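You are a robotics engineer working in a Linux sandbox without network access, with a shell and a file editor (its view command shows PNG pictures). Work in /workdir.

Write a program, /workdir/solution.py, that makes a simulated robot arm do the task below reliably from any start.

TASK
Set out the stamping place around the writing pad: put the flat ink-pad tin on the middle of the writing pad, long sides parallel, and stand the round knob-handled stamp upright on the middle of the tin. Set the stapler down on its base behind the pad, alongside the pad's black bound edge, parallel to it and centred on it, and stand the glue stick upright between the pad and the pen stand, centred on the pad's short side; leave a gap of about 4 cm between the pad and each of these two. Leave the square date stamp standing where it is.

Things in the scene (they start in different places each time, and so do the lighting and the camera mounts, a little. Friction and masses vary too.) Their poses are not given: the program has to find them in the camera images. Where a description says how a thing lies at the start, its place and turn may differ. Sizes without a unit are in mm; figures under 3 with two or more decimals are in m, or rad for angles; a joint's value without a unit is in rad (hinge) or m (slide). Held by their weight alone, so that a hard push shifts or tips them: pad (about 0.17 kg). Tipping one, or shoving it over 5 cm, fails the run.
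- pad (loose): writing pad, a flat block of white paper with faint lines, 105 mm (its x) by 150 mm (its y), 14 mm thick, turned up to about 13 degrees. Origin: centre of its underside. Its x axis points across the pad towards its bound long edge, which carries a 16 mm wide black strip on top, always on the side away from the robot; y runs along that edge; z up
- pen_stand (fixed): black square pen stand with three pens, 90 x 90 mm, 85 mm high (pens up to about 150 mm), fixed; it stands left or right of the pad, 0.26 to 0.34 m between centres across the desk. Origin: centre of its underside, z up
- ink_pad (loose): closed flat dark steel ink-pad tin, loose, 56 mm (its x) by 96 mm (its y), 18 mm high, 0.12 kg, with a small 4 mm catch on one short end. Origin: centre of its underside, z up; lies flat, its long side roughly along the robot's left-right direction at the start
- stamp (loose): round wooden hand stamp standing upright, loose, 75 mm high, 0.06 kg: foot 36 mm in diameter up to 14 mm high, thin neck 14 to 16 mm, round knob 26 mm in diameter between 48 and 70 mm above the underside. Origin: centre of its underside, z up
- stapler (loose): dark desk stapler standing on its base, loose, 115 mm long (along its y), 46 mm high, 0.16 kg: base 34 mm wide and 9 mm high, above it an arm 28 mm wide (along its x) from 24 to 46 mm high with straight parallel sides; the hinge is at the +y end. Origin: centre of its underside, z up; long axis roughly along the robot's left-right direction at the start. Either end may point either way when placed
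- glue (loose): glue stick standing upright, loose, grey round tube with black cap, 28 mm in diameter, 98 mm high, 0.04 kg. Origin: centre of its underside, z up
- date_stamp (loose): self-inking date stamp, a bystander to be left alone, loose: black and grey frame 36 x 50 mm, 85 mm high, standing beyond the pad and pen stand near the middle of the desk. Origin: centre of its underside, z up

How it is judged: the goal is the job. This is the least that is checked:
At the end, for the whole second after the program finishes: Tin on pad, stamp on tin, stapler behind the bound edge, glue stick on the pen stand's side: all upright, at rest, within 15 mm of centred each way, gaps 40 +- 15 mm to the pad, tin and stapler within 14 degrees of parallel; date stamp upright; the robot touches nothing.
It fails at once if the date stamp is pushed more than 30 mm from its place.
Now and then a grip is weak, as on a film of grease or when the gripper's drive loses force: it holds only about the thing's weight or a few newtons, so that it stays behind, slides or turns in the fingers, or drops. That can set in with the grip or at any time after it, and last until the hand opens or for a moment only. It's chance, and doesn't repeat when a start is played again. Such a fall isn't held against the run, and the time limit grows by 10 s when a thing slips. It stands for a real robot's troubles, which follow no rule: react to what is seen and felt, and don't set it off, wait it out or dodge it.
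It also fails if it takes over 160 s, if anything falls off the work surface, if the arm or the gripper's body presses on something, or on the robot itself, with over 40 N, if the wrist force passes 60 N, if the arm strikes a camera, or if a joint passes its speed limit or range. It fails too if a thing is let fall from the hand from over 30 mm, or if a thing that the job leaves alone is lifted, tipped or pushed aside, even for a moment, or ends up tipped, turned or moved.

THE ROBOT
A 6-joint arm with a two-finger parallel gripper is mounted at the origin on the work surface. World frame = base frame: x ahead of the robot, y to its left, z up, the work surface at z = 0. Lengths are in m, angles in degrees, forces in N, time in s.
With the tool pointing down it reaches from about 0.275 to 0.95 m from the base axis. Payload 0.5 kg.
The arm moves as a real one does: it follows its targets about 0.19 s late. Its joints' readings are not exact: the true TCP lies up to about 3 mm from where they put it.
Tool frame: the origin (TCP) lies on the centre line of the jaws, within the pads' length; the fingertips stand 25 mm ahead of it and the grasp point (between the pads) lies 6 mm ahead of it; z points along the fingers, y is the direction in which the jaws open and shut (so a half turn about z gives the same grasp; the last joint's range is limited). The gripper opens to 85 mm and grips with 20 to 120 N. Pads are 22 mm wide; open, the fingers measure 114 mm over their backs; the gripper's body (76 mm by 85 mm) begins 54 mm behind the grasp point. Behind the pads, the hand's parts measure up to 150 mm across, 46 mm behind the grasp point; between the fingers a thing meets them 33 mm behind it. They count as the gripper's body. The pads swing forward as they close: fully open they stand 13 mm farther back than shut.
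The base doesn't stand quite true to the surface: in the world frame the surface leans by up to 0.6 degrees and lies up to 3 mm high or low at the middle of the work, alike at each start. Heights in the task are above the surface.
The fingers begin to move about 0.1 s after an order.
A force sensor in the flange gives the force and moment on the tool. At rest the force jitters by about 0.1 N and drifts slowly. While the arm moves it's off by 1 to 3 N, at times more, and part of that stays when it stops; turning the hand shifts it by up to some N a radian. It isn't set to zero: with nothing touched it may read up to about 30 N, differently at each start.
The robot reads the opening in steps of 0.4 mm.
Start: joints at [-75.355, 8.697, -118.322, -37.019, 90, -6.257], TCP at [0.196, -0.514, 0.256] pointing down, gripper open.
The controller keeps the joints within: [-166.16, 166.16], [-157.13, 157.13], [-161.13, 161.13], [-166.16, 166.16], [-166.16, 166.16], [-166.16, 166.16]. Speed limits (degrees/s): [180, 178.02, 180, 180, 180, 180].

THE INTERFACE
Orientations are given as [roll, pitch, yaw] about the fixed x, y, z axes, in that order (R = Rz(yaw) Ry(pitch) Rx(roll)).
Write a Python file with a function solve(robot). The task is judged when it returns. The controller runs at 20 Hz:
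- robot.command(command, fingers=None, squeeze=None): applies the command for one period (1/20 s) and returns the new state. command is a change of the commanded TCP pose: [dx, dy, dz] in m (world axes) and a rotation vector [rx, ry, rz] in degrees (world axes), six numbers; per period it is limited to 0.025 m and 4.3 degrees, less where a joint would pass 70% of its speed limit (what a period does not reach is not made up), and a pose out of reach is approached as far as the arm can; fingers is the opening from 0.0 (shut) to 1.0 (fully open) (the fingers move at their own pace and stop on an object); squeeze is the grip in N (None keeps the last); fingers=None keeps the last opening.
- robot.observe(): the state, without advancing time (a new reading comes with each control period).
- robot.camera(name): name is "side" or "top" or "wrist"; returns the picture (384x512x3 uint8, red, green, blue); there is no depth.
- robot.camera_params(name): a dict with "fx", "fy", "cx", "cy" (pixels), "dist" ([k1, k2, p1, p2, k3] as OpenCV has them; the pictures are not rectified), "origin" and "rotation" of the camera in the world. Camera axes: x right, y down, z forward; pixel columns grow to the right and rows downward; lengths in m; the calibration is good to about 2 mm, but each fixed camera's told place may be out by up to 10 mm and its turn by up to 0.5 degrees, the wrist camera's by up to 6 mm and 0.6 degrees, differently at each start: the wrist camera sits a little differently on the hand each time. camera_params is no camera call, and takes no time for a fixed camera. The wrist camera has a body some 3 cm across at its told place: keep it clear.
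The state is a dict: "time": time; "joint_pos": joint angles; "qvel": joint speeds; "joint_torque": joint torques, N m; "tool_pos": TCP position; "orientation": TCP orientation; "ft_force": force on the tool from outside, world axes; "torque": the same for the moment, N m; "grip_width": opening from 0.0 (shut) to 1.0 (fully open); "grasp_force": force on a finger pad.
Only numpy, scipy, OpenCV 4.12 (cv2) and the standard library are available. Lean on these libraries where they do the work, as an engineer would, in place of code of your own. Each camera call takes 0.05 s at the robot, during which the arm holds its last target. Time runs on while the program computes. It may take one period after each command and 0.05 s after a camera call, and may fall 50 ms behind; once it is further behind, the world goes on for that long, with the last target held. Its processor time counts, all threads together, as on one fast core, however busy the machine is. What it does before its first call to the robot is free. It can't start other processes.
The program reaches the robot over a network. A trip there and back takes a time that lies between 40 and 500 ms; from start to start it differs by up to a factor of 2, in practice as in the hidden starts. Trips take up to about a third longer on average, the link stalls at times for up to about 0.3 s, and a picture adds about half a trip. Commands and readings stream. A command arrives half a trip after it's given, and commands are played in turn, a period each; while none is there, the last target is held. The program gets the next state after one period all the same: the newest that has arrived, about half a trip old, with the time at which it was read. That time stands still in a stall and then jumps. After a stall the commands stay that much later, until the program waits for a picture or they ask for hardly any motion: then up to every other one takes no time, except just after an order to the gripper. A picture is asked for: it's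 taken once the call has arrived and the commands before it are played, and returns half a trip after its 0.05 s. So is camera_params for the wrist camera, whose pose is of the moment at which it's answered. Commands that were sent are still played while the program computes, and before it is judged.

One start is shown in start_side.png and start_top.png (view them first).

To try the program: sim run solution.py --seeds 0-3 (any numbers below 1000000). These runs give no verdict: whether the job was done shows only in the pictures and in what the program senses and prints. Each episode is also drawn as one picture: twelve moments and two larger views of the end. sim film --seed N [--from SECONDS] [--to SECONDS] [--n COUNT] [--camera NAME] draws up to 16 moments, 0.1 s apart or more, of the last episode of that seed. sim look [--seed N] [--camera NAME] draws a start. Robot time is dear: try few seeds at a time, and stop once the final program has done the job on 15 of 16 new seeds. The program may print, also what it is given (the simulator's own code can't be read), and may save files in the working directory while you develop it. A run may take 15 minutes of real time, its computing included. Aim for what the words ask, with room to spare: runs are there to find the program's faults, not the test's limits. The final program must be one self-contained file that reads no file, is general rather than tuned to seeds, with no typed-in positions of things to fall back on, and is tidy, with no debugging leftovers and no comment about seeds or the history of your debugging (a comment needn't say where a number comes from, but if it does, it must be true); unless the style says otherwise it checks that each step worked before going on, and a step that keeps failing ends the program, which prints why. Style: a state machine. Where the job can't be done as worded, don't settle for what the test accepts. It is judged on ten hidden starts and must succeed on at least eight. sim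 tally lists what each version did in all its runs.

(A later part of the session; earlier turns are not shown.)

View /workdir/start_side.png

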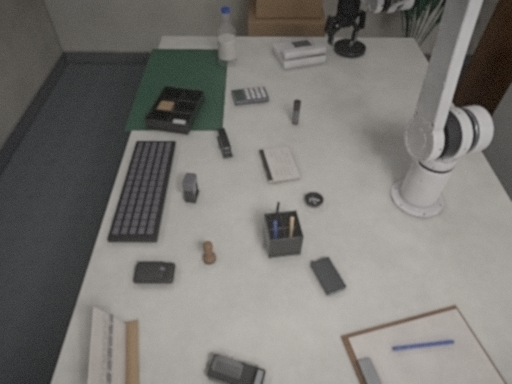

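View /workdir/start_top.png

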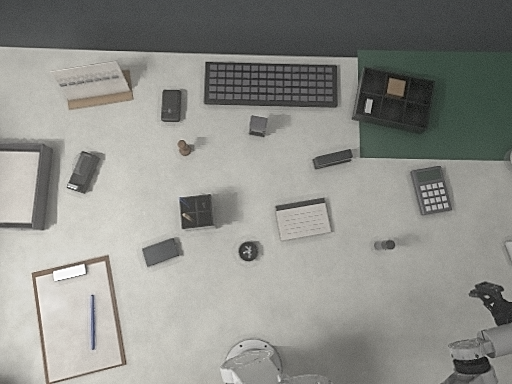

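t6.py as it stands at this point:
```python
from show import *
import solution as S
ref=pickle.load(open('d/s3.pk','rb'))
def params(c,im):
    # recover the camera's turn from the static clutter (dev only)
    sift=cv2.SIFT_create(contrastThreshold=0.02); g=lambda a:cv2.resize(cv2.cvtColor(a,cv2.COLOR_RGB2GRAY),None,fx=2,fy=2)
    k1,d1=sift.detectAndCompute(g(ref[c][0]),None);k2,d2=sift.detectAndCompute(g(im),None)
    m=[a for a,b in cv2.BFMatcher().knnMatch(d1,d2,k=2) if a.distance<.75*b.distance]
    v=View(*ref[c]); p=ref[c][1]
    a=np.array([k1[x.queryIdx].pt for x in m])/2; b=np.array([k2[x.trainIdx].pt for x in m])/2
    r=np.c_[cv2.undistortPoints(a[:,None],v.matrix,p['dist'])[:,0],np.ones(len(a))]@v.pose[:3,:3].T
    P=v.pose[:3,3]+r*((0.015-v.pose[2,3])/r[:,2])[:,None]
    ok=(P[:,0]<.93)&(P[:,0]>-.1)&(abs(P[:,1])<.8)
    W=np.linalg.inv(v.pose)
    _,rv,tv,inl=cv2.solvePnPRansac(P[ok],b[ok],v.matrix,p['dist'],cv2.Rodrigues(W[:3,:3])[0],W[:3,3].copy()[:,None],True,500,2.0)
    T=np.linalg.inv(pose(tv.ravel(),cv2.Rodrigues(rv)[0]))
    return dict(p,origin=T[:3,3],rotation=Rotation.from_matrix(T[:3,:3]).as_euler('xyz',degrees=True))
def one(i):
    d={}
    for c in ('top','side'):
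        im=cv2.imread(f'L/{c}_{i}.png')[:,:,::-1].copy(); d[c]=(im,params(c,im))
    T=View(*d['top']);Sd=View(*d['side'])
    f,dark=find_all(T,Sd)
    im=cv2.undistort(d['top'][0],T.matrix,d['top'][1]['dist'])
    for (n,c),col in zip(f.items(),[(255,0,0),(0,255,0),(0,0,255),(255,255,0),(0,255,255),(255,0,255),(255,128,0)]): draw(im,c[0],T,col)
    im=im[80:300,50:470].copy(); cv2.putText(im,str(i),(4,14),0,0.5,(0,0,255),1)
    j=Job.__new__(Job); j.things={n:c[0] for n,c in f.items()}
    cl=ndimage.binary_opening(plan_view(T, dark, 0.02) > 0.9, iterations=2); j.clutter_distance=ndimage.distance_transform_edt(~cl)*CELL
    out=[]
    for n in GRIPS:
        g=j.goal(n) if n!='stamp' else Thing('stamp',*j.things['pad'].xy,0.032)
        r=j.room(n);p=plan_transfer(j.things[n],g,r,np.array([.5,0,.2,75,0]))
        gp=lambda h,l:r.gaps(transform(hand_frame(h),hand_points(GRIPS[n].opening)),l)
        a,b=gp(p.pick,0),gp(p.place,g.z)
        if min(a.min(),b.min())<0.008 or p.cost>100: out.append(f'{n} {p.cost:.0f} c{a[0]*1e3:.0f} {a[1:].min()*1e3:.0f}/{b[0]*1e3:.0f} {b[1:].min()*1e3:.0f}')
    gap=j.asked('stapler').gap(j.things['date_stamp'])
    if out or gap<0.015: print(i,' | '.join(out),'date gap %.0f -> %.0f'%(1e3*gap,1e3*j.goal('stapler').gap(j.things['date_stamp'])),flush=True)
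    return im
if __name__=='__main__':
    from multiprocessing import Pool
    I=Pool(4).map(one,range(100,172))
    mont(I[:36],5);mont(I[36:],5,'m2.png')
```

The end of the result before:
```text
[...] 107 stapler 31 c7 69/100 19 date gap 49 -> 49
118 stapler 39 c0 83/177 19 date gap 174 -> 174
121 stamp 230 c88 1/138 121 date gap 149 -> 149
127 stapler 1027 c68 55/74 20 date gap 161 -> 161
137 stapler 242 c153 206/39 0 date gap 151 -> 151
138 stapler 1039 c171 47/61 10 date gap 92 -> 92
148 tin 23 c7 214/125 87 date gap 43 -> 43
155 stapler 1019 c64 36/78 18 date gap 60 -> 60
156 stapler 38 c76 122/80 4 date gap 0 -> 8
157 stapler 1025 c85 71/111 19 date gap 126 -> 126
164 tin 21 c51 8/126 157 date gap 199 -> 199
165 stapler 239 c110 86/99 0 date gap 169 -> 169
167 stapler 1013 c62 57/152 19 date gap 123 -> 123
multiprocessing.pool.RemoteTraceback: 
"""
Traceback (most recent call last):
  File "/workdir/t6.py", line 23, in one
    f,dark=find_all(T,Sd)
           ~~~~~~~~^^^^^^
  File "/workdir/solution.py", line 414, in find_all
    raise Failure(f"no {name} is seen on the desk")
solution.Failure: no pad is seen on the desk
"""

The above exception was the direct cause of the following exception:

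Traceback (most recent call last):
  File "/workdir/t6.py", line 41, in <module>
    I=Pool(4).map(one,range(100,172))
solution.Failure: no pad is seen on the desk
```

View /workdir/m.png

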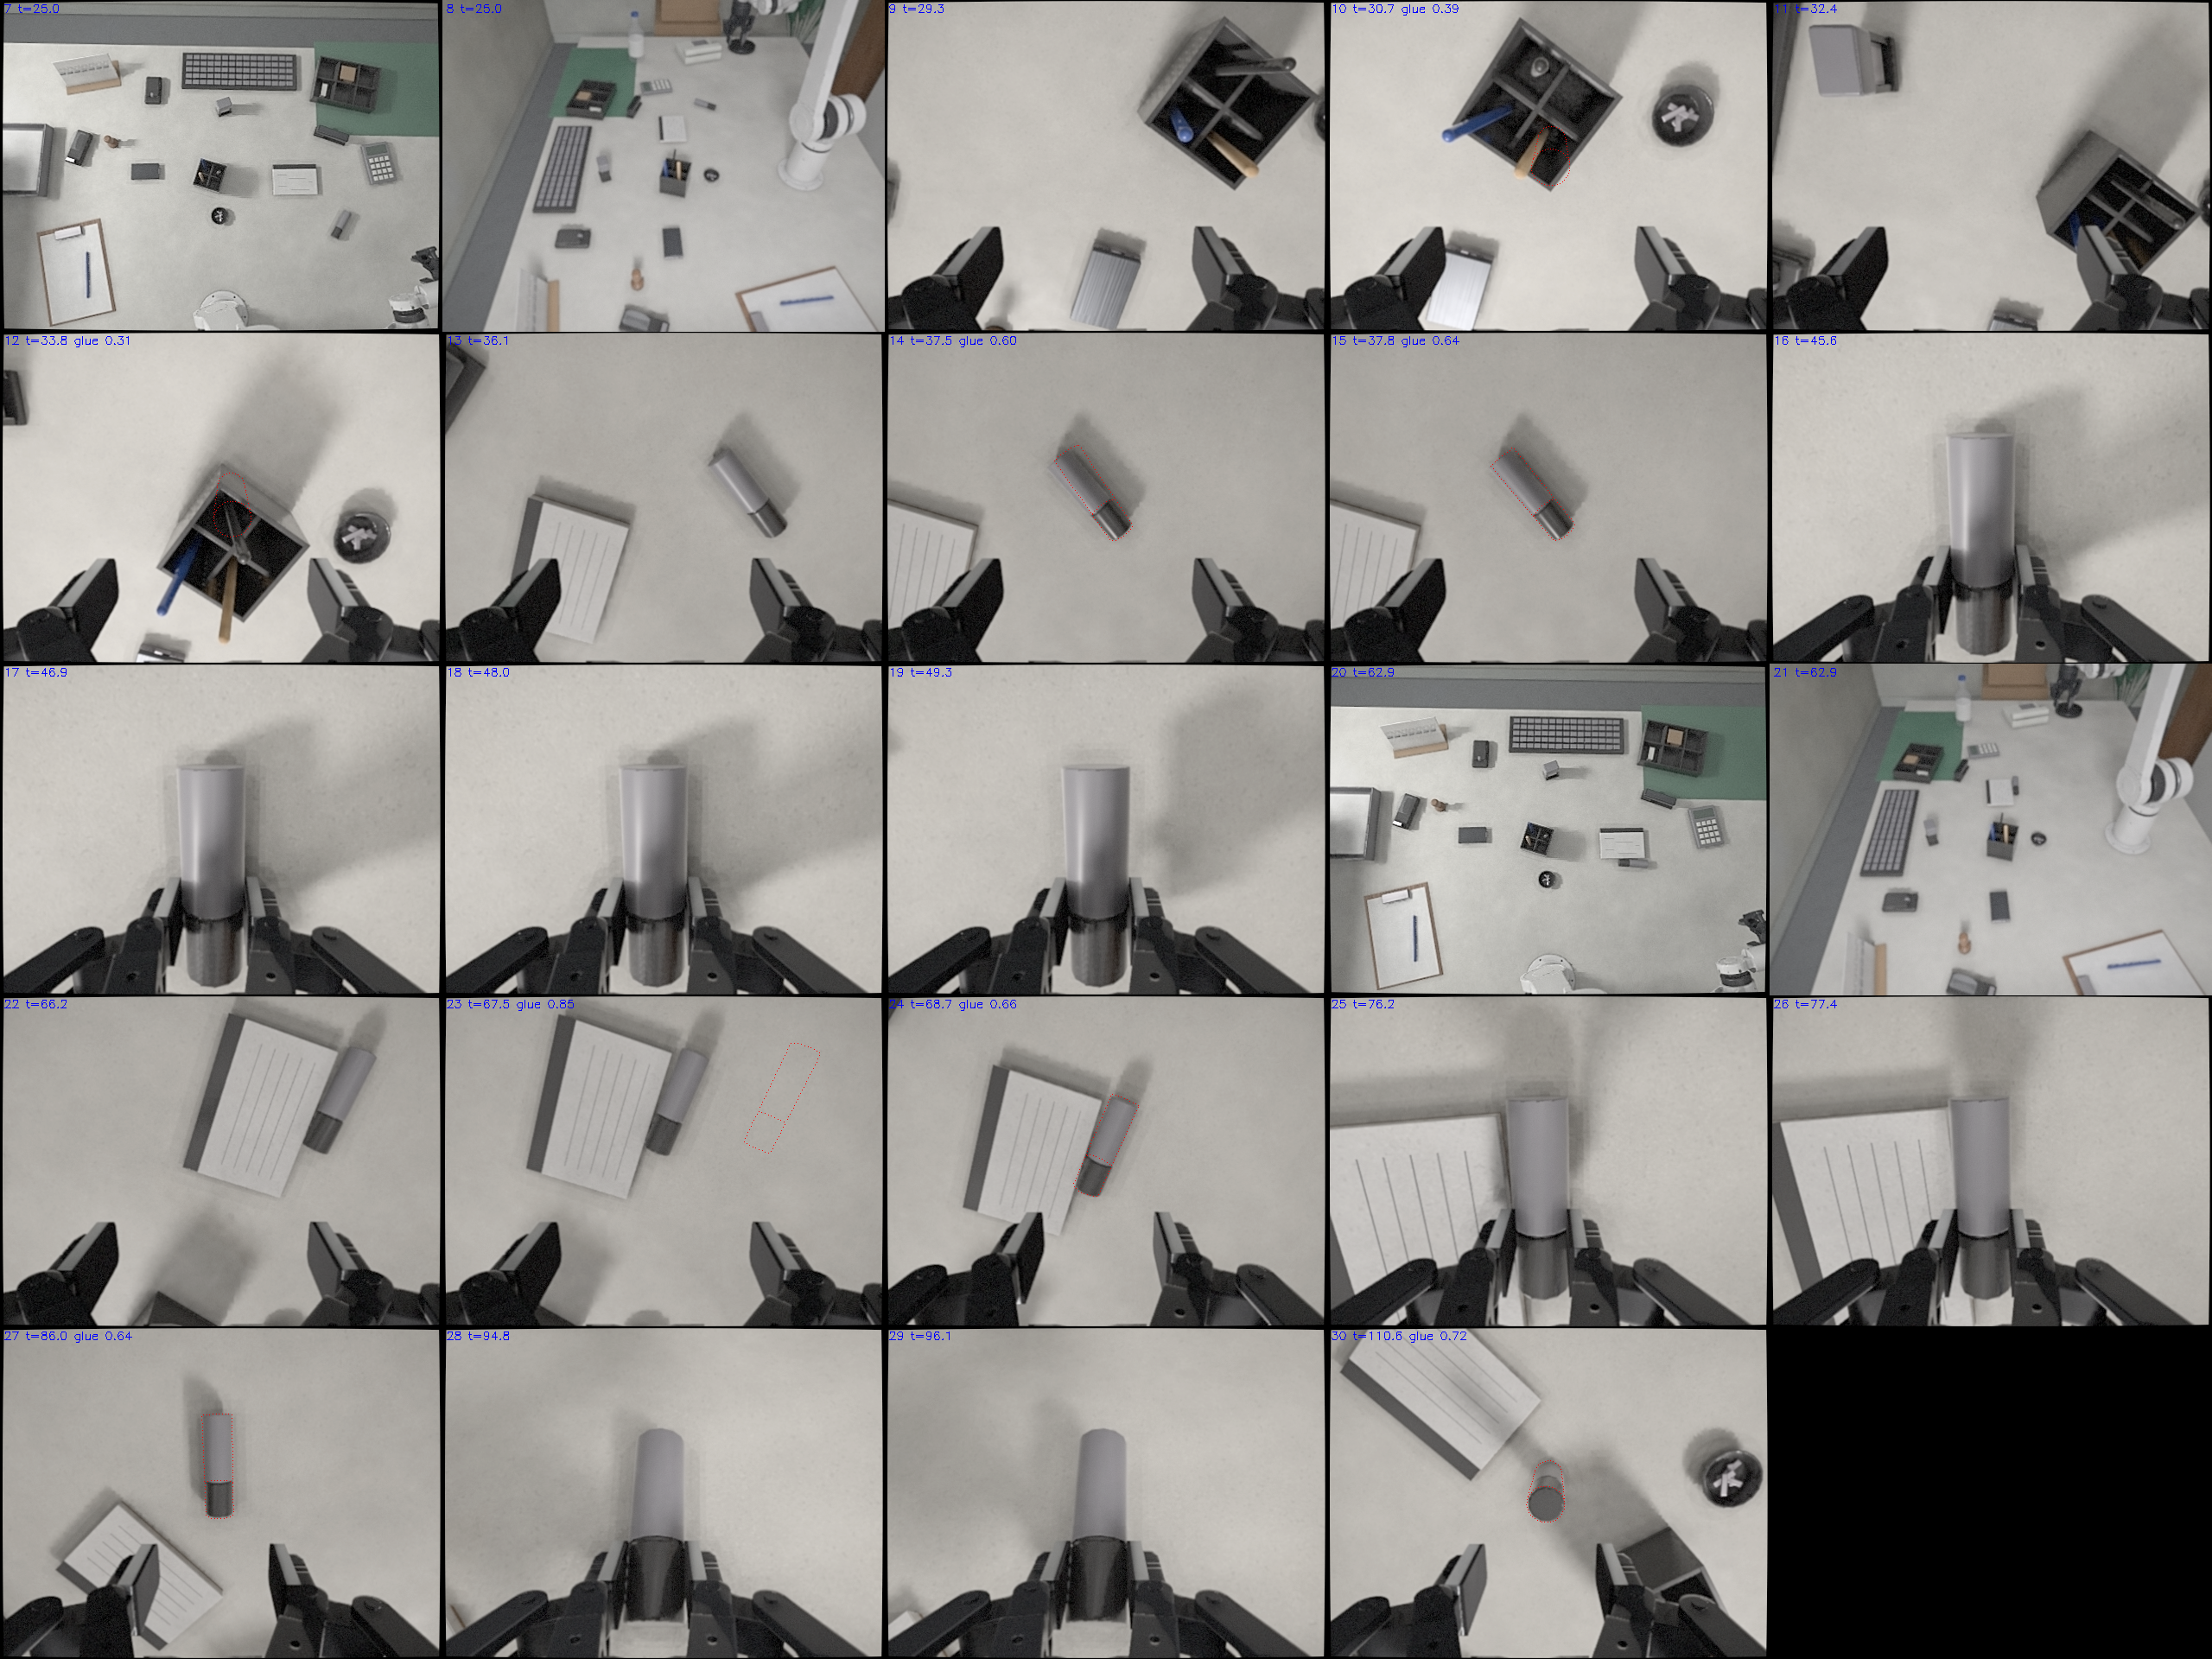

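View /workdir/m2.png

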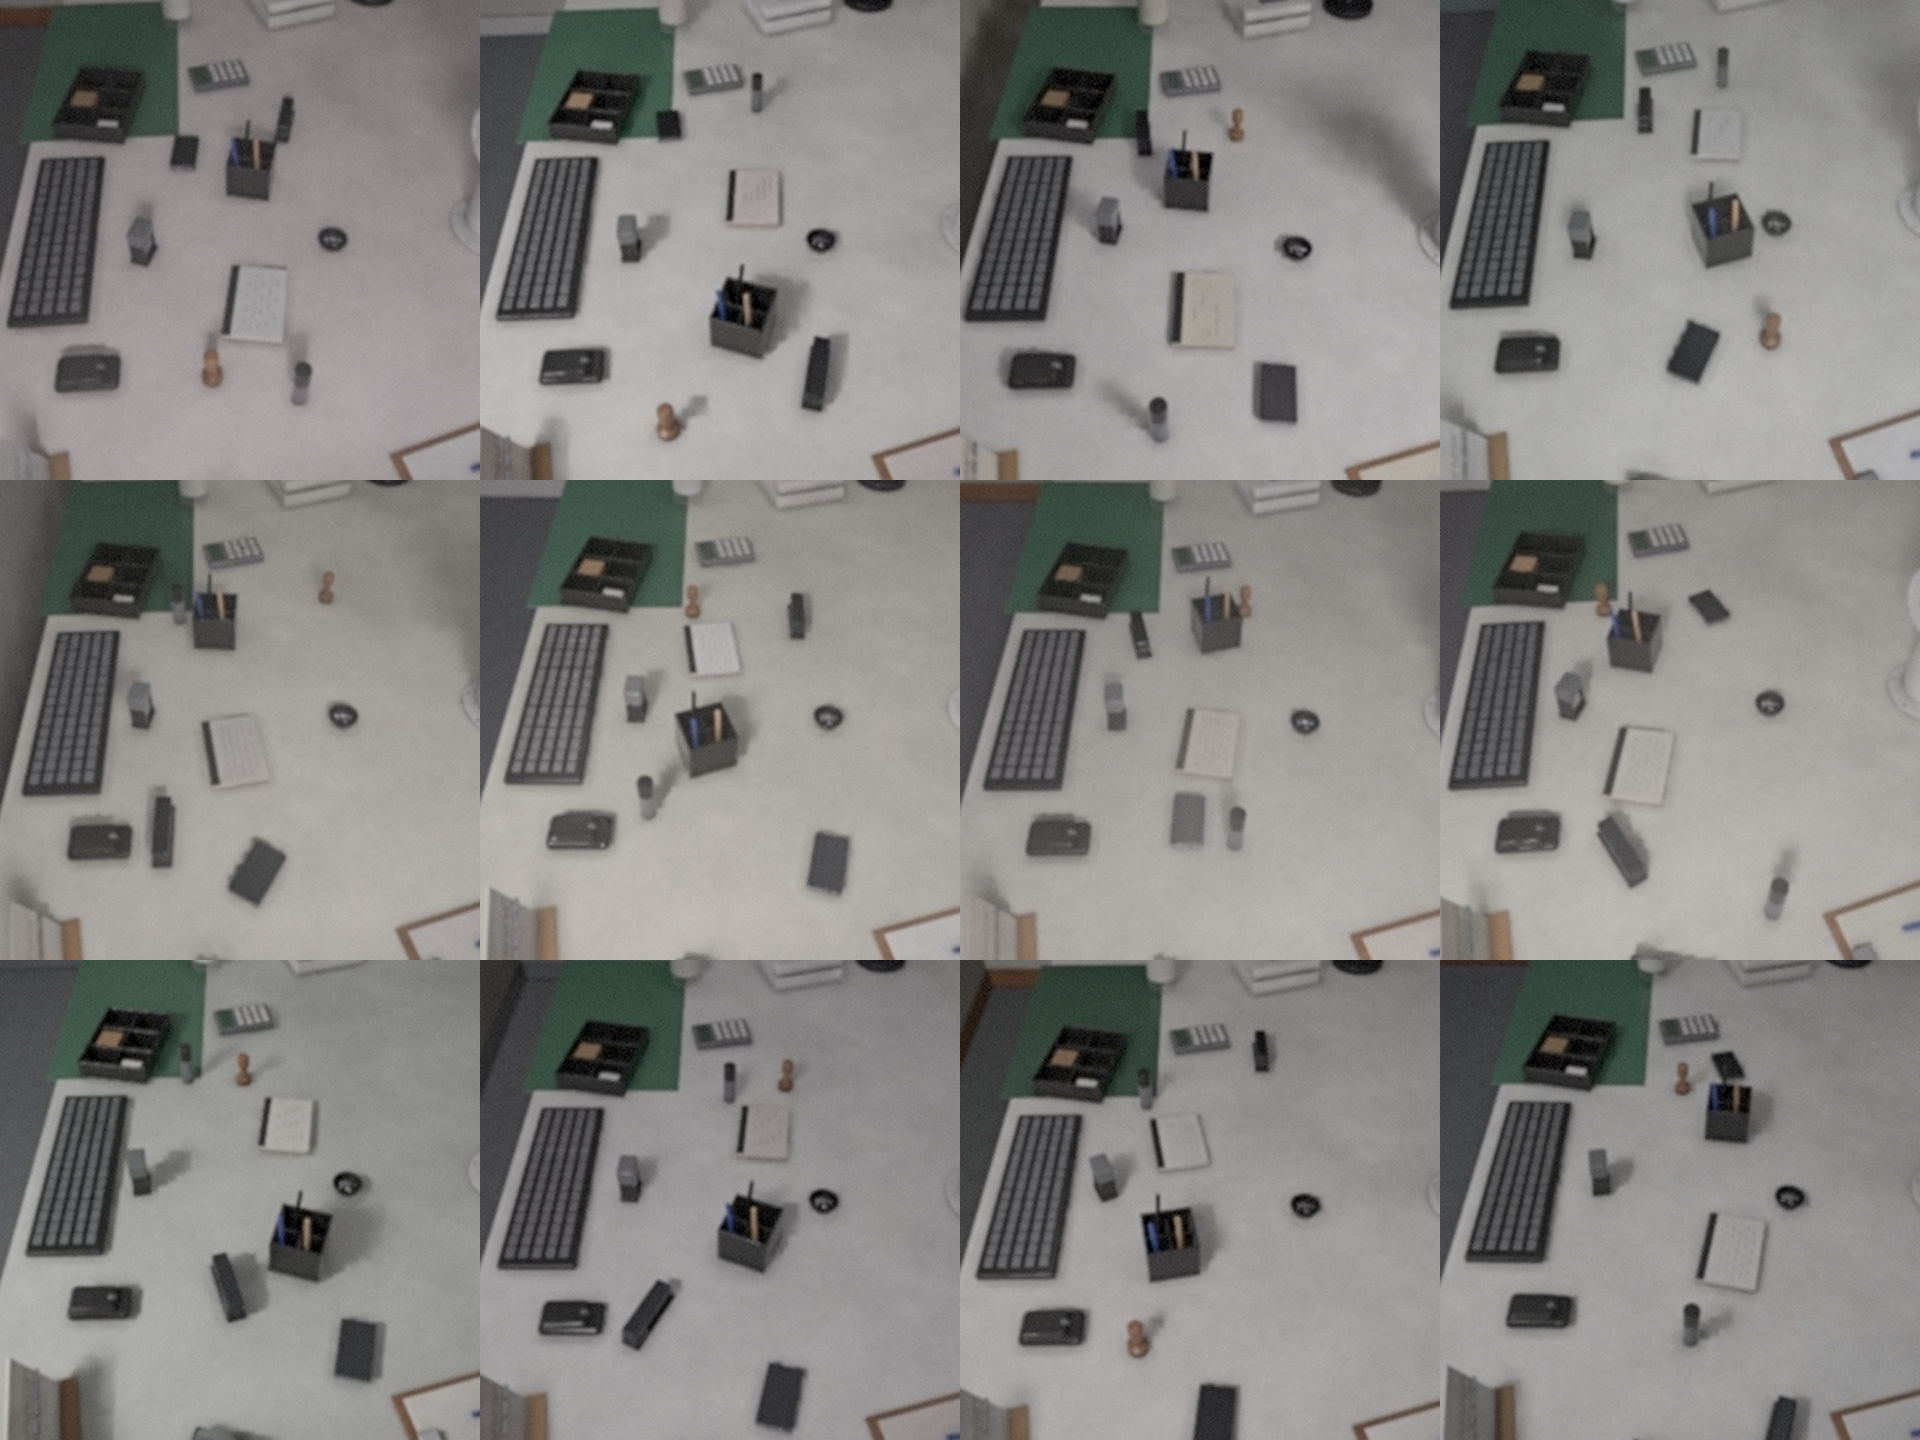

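```bash
cd /workdir; python3 - <<'E'
s=open('t6.py').read()
a=s.index("    _,rv,tv,inl=");b=s.index("    T=np.linalg.inv(pose(tv")
s=s[:a]+'''    ok&=np.linalg.norm(a-b,axis=1)<45
    inl=cv2.findHomography(a[ok],b[ok],cv2.RANSAC,2.5)[1].ravel()>0
    rv,tv=cv2.solvePnPRefineLM(P[ok][inl],b[ok][inl],v.matrix,p['dist'],cv2.Rodrigues(W[:3,:3])[0],W[:3,3].copy()[:,None])
'''+s[b:]
s=s.replace("    f,dark=find_all(T,Sd)\n","    if np.linalg.norm(T.pose[:3,3]-ref['top'][1]['origin'])>.12 or np.linalg.norm(Sd.pose[:3,3]-ref['side'][1]['origin'])>.12: print(i,'BAD POSE',T.pose[:3,3],Sd.pose[:3,3])\n    try: f,dark=find_all(T,Sd)\n    except Failure as e: print(i,e); return d['top'][0][80:300,50:470].copy()\n")
open('t6.py','w').write(s)
E
rm m.png m2.png; OMP_NUM_THREADS=1 python3 t6.py | sort
```

View /workdir/m.png

View /workdir/m2.png

```text
101 stapler 1023 c56 139/130 20 date gap 156 -> 156
137 stapler 242 c152 210/44 0 date gap 164 -> 164
138 stapler 1038 c182 52/56 12 date gap 97 -> 97
151 stapler 48 c191 122/80 3 date gap 162 -> 162
152 stapler 1022 c56 113/113 13 date gap 152 -> 152
155 stapler 1019 c68 37/78 16 date gap 61 -> 61
156 stapler 34 c81 127/88 5 date gap 4 -> 8
157 stapler 1028 c80 69/127 19 date gap 127 -> 127
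165 stapler 239 c121 93/118 0 date gap 190 -> 190
167 stapler 1012 c61 59/155 20 date gap 125 -> 125
169  date gap 0 -> 8
```

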